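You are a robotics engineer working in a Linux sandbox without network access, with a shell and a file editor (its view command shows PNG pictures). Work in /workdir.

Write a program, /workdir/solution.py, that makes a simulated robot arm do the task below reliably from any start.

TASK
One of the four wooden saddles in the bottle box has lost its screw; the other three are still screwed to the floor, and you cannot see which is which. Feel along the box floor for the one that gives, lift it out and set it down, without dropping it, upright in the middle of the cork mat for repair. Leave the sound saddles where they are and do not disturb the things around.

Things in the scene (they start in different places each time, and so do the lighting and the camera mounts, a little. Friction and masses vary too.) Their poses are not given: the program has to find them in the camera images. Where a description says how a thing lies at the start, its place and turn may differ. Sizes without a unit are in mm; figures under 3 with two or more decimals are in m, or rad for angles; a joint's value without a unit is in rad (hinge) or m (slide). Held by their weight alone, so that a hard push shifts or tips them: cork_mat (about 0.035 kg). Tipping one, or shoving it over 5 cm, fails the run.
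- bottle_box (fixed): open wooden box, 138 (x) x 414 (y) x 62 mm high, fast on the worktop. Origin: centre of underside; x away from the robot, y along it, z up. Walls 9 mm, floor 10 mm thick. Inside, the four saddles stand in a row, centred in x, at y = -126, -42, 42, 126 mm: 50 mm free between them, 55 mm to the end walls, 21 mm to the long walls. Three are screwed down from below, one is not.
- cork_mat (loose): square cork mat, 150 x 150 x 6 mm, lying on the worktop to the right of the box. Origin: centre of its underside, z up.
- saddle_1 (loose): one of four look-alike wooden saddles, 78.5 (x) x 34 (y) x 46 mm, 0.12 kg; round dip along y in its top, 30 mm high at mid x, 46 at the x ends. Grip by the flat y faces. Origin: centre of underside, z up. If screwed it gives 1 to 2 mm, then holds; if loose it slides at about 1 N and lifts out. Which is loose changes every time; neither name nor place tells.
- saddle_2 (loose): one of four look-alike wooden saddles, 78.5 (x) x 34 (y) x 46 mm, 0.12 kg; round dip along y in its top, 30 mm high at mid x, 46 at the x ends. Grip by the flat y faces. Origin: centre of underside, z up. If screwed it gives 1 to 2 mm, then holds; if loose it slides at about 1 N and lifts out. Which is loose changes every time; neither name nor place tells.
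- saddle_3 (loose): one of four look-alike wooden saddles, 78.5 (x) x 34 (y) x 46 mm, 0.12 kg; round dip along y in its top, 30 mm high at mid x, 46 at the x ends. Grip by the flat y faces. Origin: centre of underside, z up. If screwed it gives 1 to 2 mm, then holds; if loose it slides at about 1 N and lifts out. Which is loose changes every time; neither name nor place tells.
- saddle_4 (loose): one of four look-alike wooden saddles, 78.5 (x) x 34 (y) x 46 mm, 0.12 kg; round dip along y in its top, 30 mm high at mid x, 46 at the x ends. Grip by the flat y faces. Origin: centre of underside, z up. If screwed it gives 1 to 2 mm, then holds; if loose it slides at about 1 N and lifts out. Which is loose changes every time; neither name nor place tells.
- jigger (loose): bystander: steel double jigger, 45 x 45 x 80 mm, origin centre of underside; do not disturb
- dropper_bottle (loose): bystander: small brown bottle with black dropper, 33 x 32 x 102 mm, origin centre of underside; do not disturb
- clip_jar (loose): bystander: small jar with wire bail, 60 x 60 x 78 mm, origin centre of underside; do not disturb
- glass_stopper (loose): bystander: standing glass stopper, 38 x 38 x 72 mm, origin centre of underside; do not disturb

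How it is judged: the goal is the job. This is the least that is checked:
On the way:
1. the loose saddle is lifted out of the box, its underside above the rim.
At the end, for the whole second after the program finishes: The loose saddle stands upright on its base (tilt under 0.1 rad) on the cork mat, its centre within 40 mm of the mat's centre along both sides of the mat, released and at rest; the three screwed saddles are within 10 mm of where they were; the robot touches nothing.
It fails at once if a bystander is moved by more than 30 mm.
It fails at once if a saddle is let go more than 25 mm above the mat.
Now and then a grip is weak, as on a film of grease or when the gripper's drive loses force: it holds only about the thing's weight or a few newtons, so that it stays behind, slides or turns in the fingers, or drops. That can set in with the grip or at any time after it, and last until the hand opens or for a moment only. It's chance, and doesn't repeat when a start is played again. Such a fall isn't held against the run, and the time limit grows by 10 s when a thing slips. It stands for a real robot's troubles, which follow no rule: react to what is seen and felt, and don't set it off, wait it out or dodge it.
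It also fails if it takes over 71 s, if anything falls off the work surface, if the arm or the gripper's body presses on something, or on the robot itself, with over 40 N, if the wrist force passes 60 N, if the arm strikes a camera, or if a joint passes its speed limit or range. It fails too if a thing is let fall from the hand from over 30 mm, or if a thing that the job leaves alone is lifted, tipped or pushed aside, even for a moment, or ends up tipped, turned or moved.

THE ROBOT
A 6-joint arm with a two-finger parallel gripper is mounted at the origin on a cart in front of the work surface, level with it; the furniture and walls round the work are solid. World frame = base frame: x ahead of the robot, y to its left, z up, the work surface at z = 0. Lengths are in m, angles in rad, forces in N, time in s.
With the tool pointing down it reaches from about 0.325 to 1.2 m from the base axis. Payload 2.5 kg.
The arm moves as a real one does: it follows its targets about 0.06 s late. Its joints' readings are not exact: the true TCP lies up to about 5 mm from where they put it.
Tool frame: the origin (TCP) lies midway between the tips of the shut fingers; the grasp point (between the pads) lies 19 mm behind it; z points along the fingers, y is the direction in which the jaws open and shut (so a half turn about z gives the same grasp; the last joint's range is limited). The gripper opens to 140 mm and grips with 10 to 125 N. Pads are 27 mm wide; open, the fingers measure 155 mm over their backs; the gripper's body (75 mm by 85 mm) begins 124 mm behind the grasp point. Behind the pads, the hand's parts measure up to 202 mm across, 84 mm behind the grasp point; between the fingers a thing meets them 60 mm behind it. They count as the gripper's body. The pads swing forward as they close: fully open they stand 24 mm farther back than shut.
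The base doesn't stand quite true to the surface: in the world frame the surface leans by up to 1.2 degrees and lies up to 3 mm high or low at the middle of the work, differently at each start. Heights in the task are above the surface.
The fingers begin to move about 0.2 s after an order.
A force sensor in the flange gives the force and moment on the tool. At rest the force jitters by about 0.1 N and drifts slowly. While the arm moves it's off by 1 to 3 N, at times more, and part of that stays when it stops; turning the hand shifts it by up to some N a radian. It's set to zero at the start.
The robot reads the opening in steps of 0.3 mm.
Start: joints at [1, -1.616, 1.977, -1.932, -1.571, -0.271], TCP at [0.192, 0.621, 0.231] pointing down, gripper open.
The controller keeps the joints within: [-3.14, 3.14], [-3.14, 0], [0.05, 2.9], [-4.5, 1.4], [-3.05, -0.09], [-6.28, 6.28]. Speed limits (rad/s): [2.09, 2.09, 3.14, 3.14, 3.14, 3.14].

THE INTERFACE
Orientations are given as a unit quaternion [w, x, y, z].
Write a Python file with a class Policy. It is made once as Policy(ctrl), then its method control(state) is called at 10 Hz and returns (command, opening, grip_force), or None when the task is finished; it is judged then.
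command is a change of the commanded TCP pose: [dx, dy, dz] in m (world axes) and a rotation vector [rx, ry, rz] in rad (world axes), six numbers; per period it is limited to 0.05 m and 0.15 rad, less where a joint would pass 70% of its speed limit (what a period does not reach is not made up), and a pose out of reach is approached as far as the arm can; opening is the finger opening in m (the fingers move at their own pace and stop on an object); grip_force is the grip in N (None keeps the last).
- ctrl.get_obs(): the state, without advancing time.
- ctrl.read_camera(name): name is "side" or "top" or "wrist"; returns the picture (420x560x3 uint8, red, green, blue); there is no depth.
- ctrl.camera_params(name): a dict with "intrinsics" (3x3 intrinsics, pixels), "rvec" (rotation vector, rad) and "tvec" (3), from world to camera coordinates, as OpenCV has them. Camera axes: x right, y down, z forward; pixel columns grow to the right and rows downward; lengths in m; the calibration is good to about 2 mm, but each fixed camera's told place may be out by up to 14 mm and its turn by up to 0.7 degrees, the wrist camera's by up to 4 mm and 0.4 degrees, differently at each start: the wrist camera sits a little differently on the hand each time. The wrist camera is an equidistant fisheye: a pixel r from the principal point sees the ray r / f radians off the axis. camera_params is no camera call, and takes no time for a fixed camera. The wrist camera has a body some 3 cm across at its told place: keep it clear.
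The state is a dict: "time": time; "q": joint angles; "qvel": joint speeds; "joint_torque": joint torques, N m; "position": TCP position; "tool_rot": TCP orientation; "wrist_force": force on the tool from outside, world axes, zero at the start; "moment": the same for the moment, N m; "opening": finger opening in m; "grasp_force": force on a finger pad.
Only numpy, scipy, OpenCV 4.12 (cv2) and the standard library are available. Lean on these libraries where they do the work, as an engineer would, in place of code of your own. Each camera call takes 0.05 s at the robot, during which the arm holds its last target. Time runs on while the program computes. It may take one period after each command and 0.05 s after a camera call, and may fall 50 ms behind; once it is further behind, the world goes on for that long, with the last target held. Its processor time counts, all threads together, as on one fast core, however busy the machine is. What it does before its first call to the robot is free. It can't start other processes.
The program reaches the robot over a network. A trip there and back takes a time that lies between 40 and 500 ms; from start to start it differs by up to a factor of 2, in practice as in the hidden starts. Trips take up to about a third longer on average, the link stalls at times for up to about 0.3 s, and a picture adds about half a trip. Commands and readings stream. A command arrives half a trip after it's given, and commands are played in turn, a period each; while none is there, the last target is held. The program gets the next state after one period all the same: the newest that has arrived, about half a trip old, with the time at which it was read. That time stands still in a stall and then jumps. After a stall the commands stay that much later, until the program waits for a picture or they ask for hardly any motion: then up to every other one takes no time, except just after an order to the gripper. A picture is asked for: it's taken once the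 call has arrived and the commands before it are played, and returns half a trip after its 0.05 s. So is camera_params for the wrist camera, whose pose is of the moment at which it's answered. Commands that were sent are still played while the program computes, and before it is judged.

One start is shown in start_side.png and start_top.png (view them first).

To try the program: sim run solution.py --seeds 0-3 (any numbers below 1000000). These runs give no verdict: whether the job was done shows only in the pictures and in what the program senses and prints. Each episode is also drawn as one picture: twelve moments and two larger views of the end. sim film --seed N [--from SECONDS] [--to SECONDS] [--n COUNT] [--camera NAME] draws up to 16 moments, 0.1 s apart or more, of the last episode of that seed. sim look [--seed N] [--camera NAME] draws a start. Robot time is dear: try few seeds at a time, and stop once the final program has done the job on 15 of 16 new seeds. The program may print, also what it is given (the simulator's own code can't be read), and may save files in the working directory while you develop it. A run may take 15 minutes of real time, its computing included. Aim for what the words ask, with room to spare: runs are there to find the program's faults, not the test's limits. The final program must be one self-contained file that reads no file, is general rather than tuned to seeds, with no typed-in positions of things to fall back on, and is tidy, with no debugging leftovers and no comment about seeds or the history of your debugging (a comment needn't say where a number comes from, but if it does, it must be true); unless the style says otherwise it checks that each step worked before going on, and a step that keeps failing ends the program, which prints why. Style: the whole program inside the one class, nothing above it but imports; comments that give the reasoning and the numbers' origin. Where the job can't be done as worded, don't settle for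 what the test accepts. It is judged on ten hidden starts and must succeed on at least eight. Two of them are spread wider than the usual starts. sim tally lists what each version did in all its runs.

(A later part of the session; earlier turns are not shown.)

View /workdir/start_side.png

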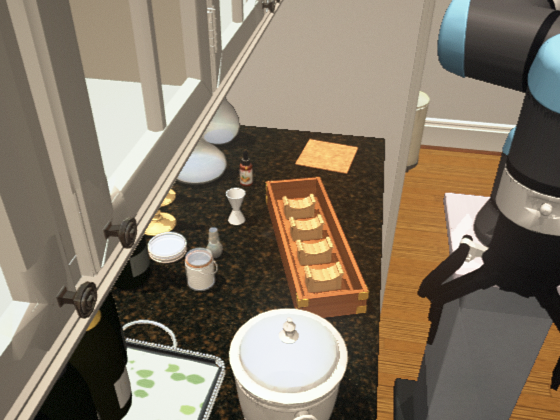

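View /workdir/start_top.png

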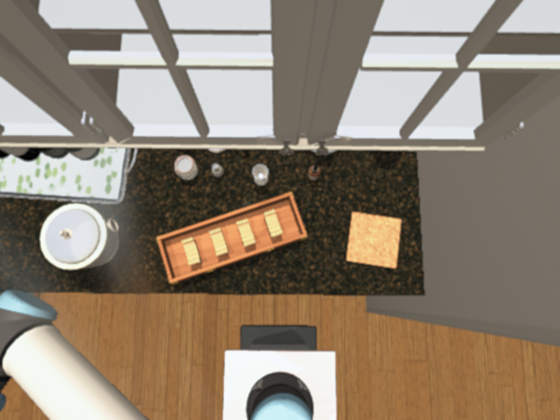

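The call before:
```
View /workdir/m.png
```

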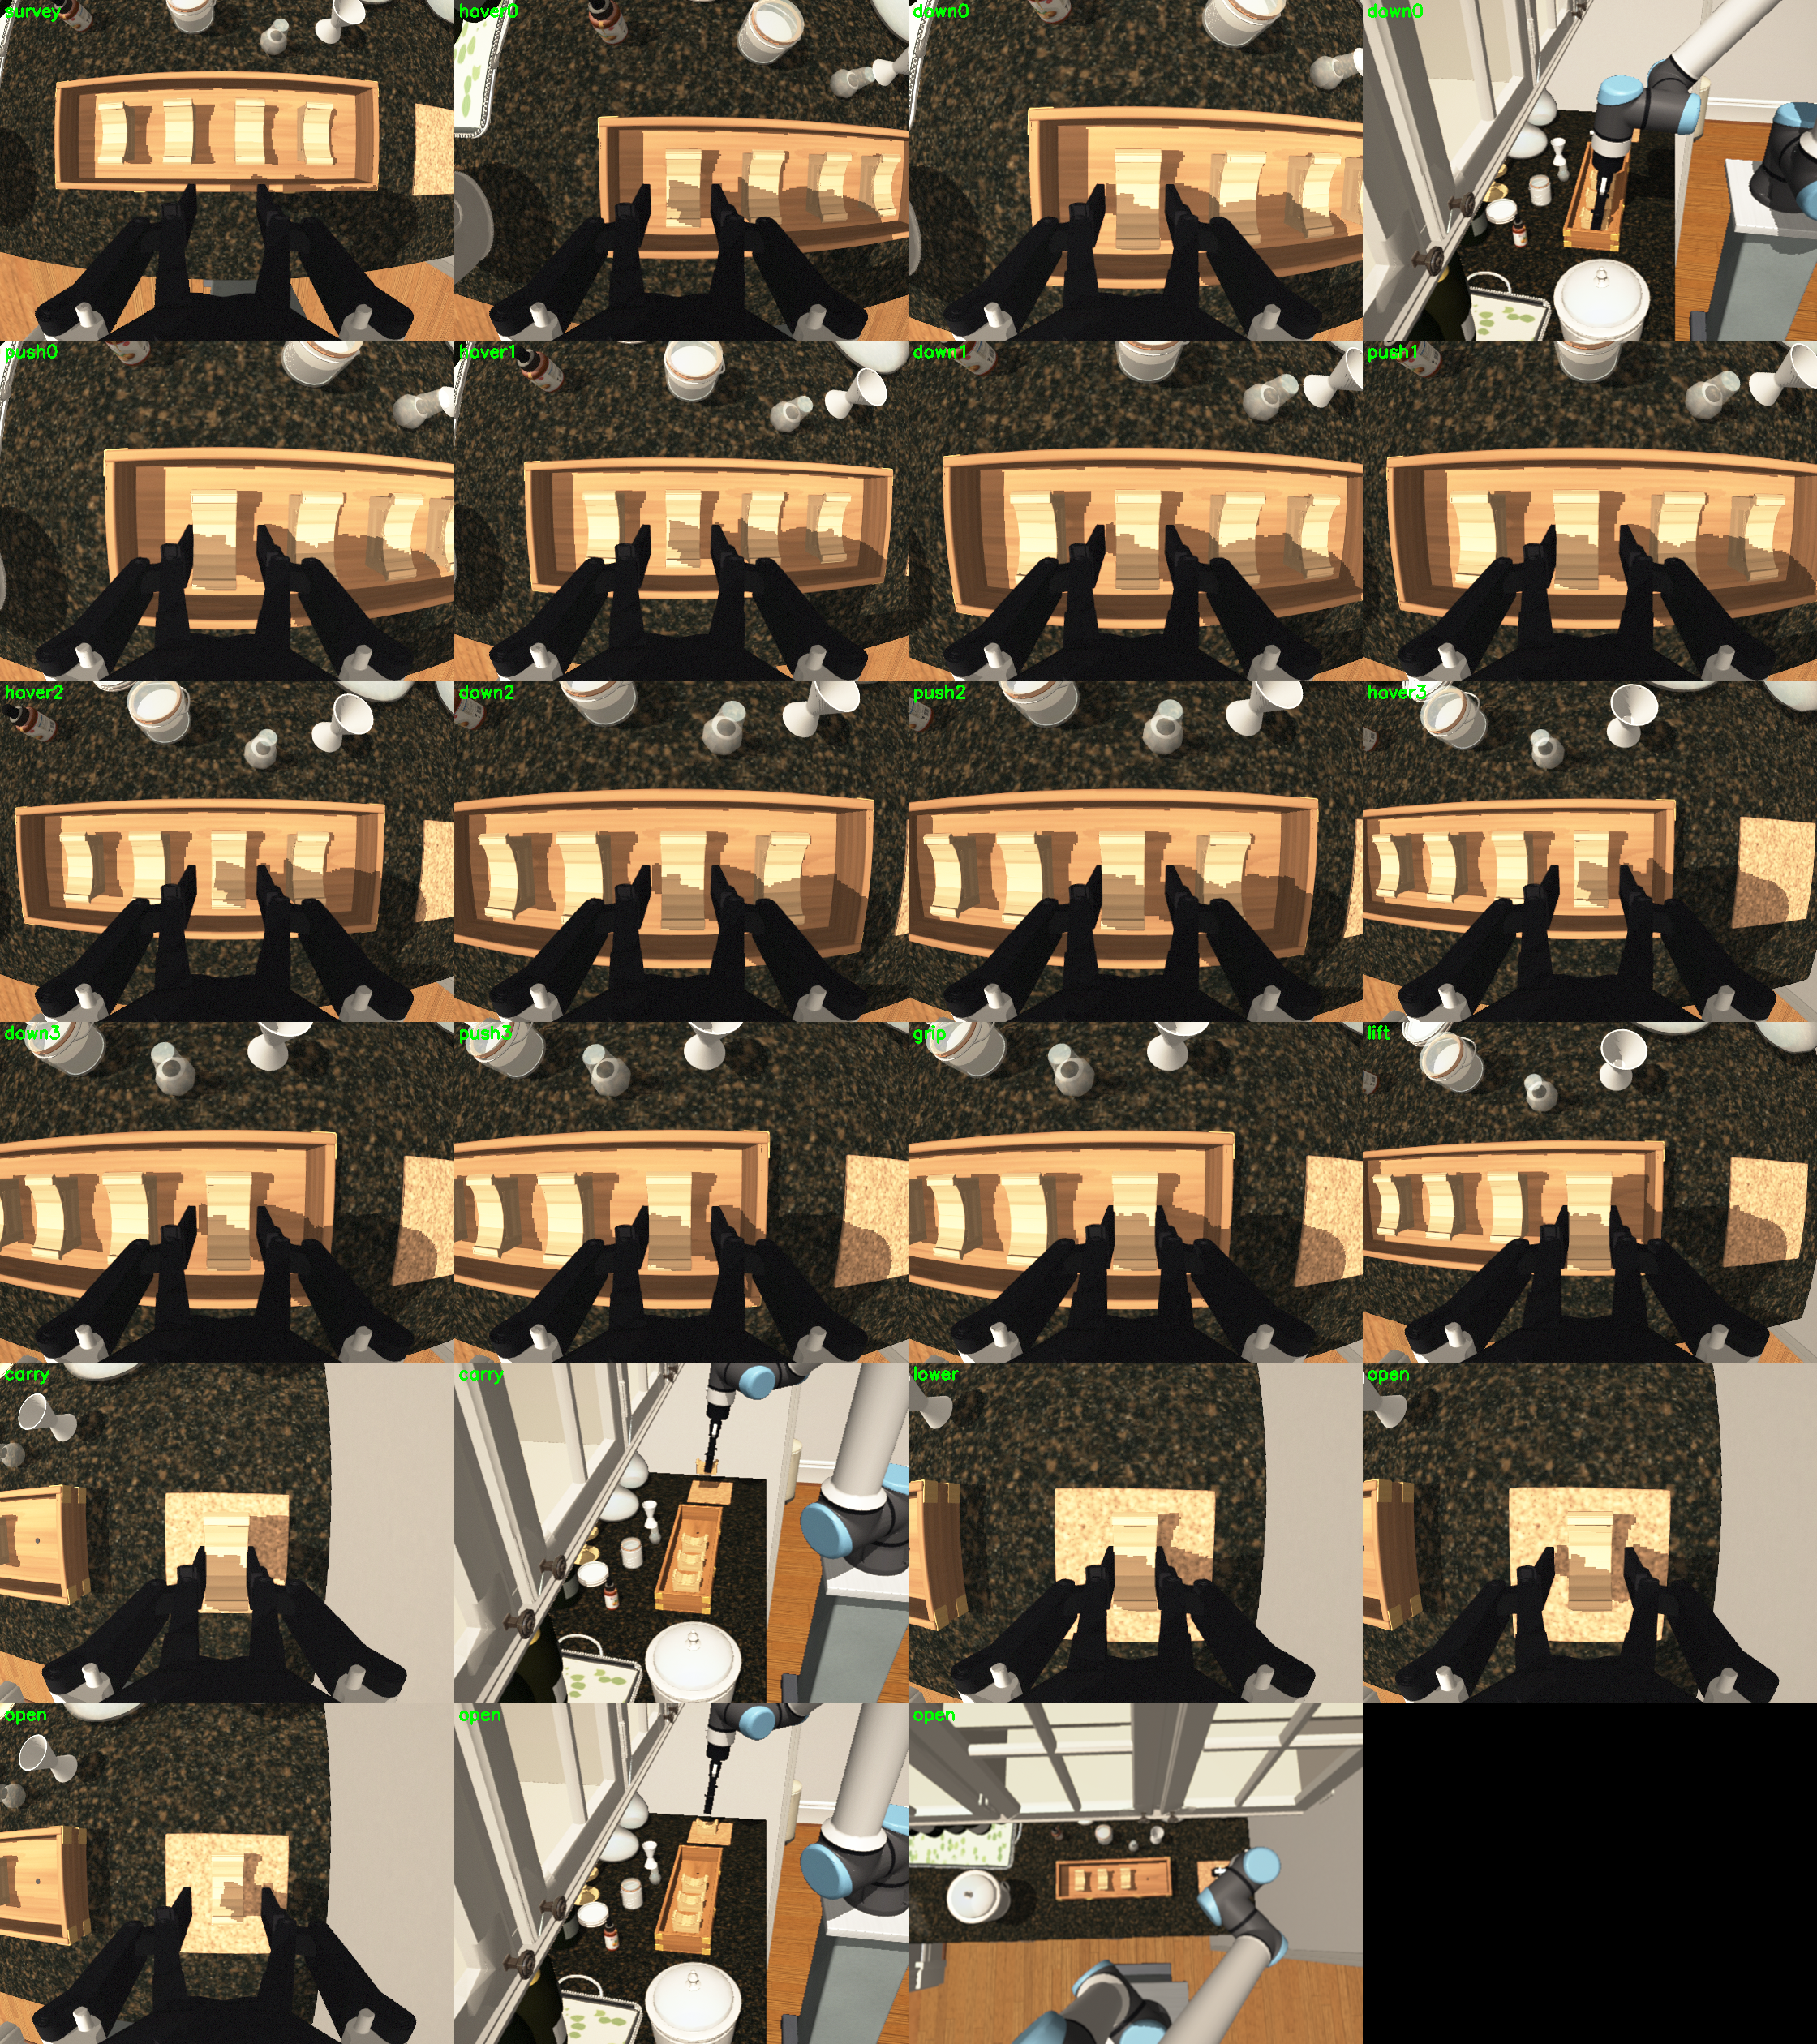

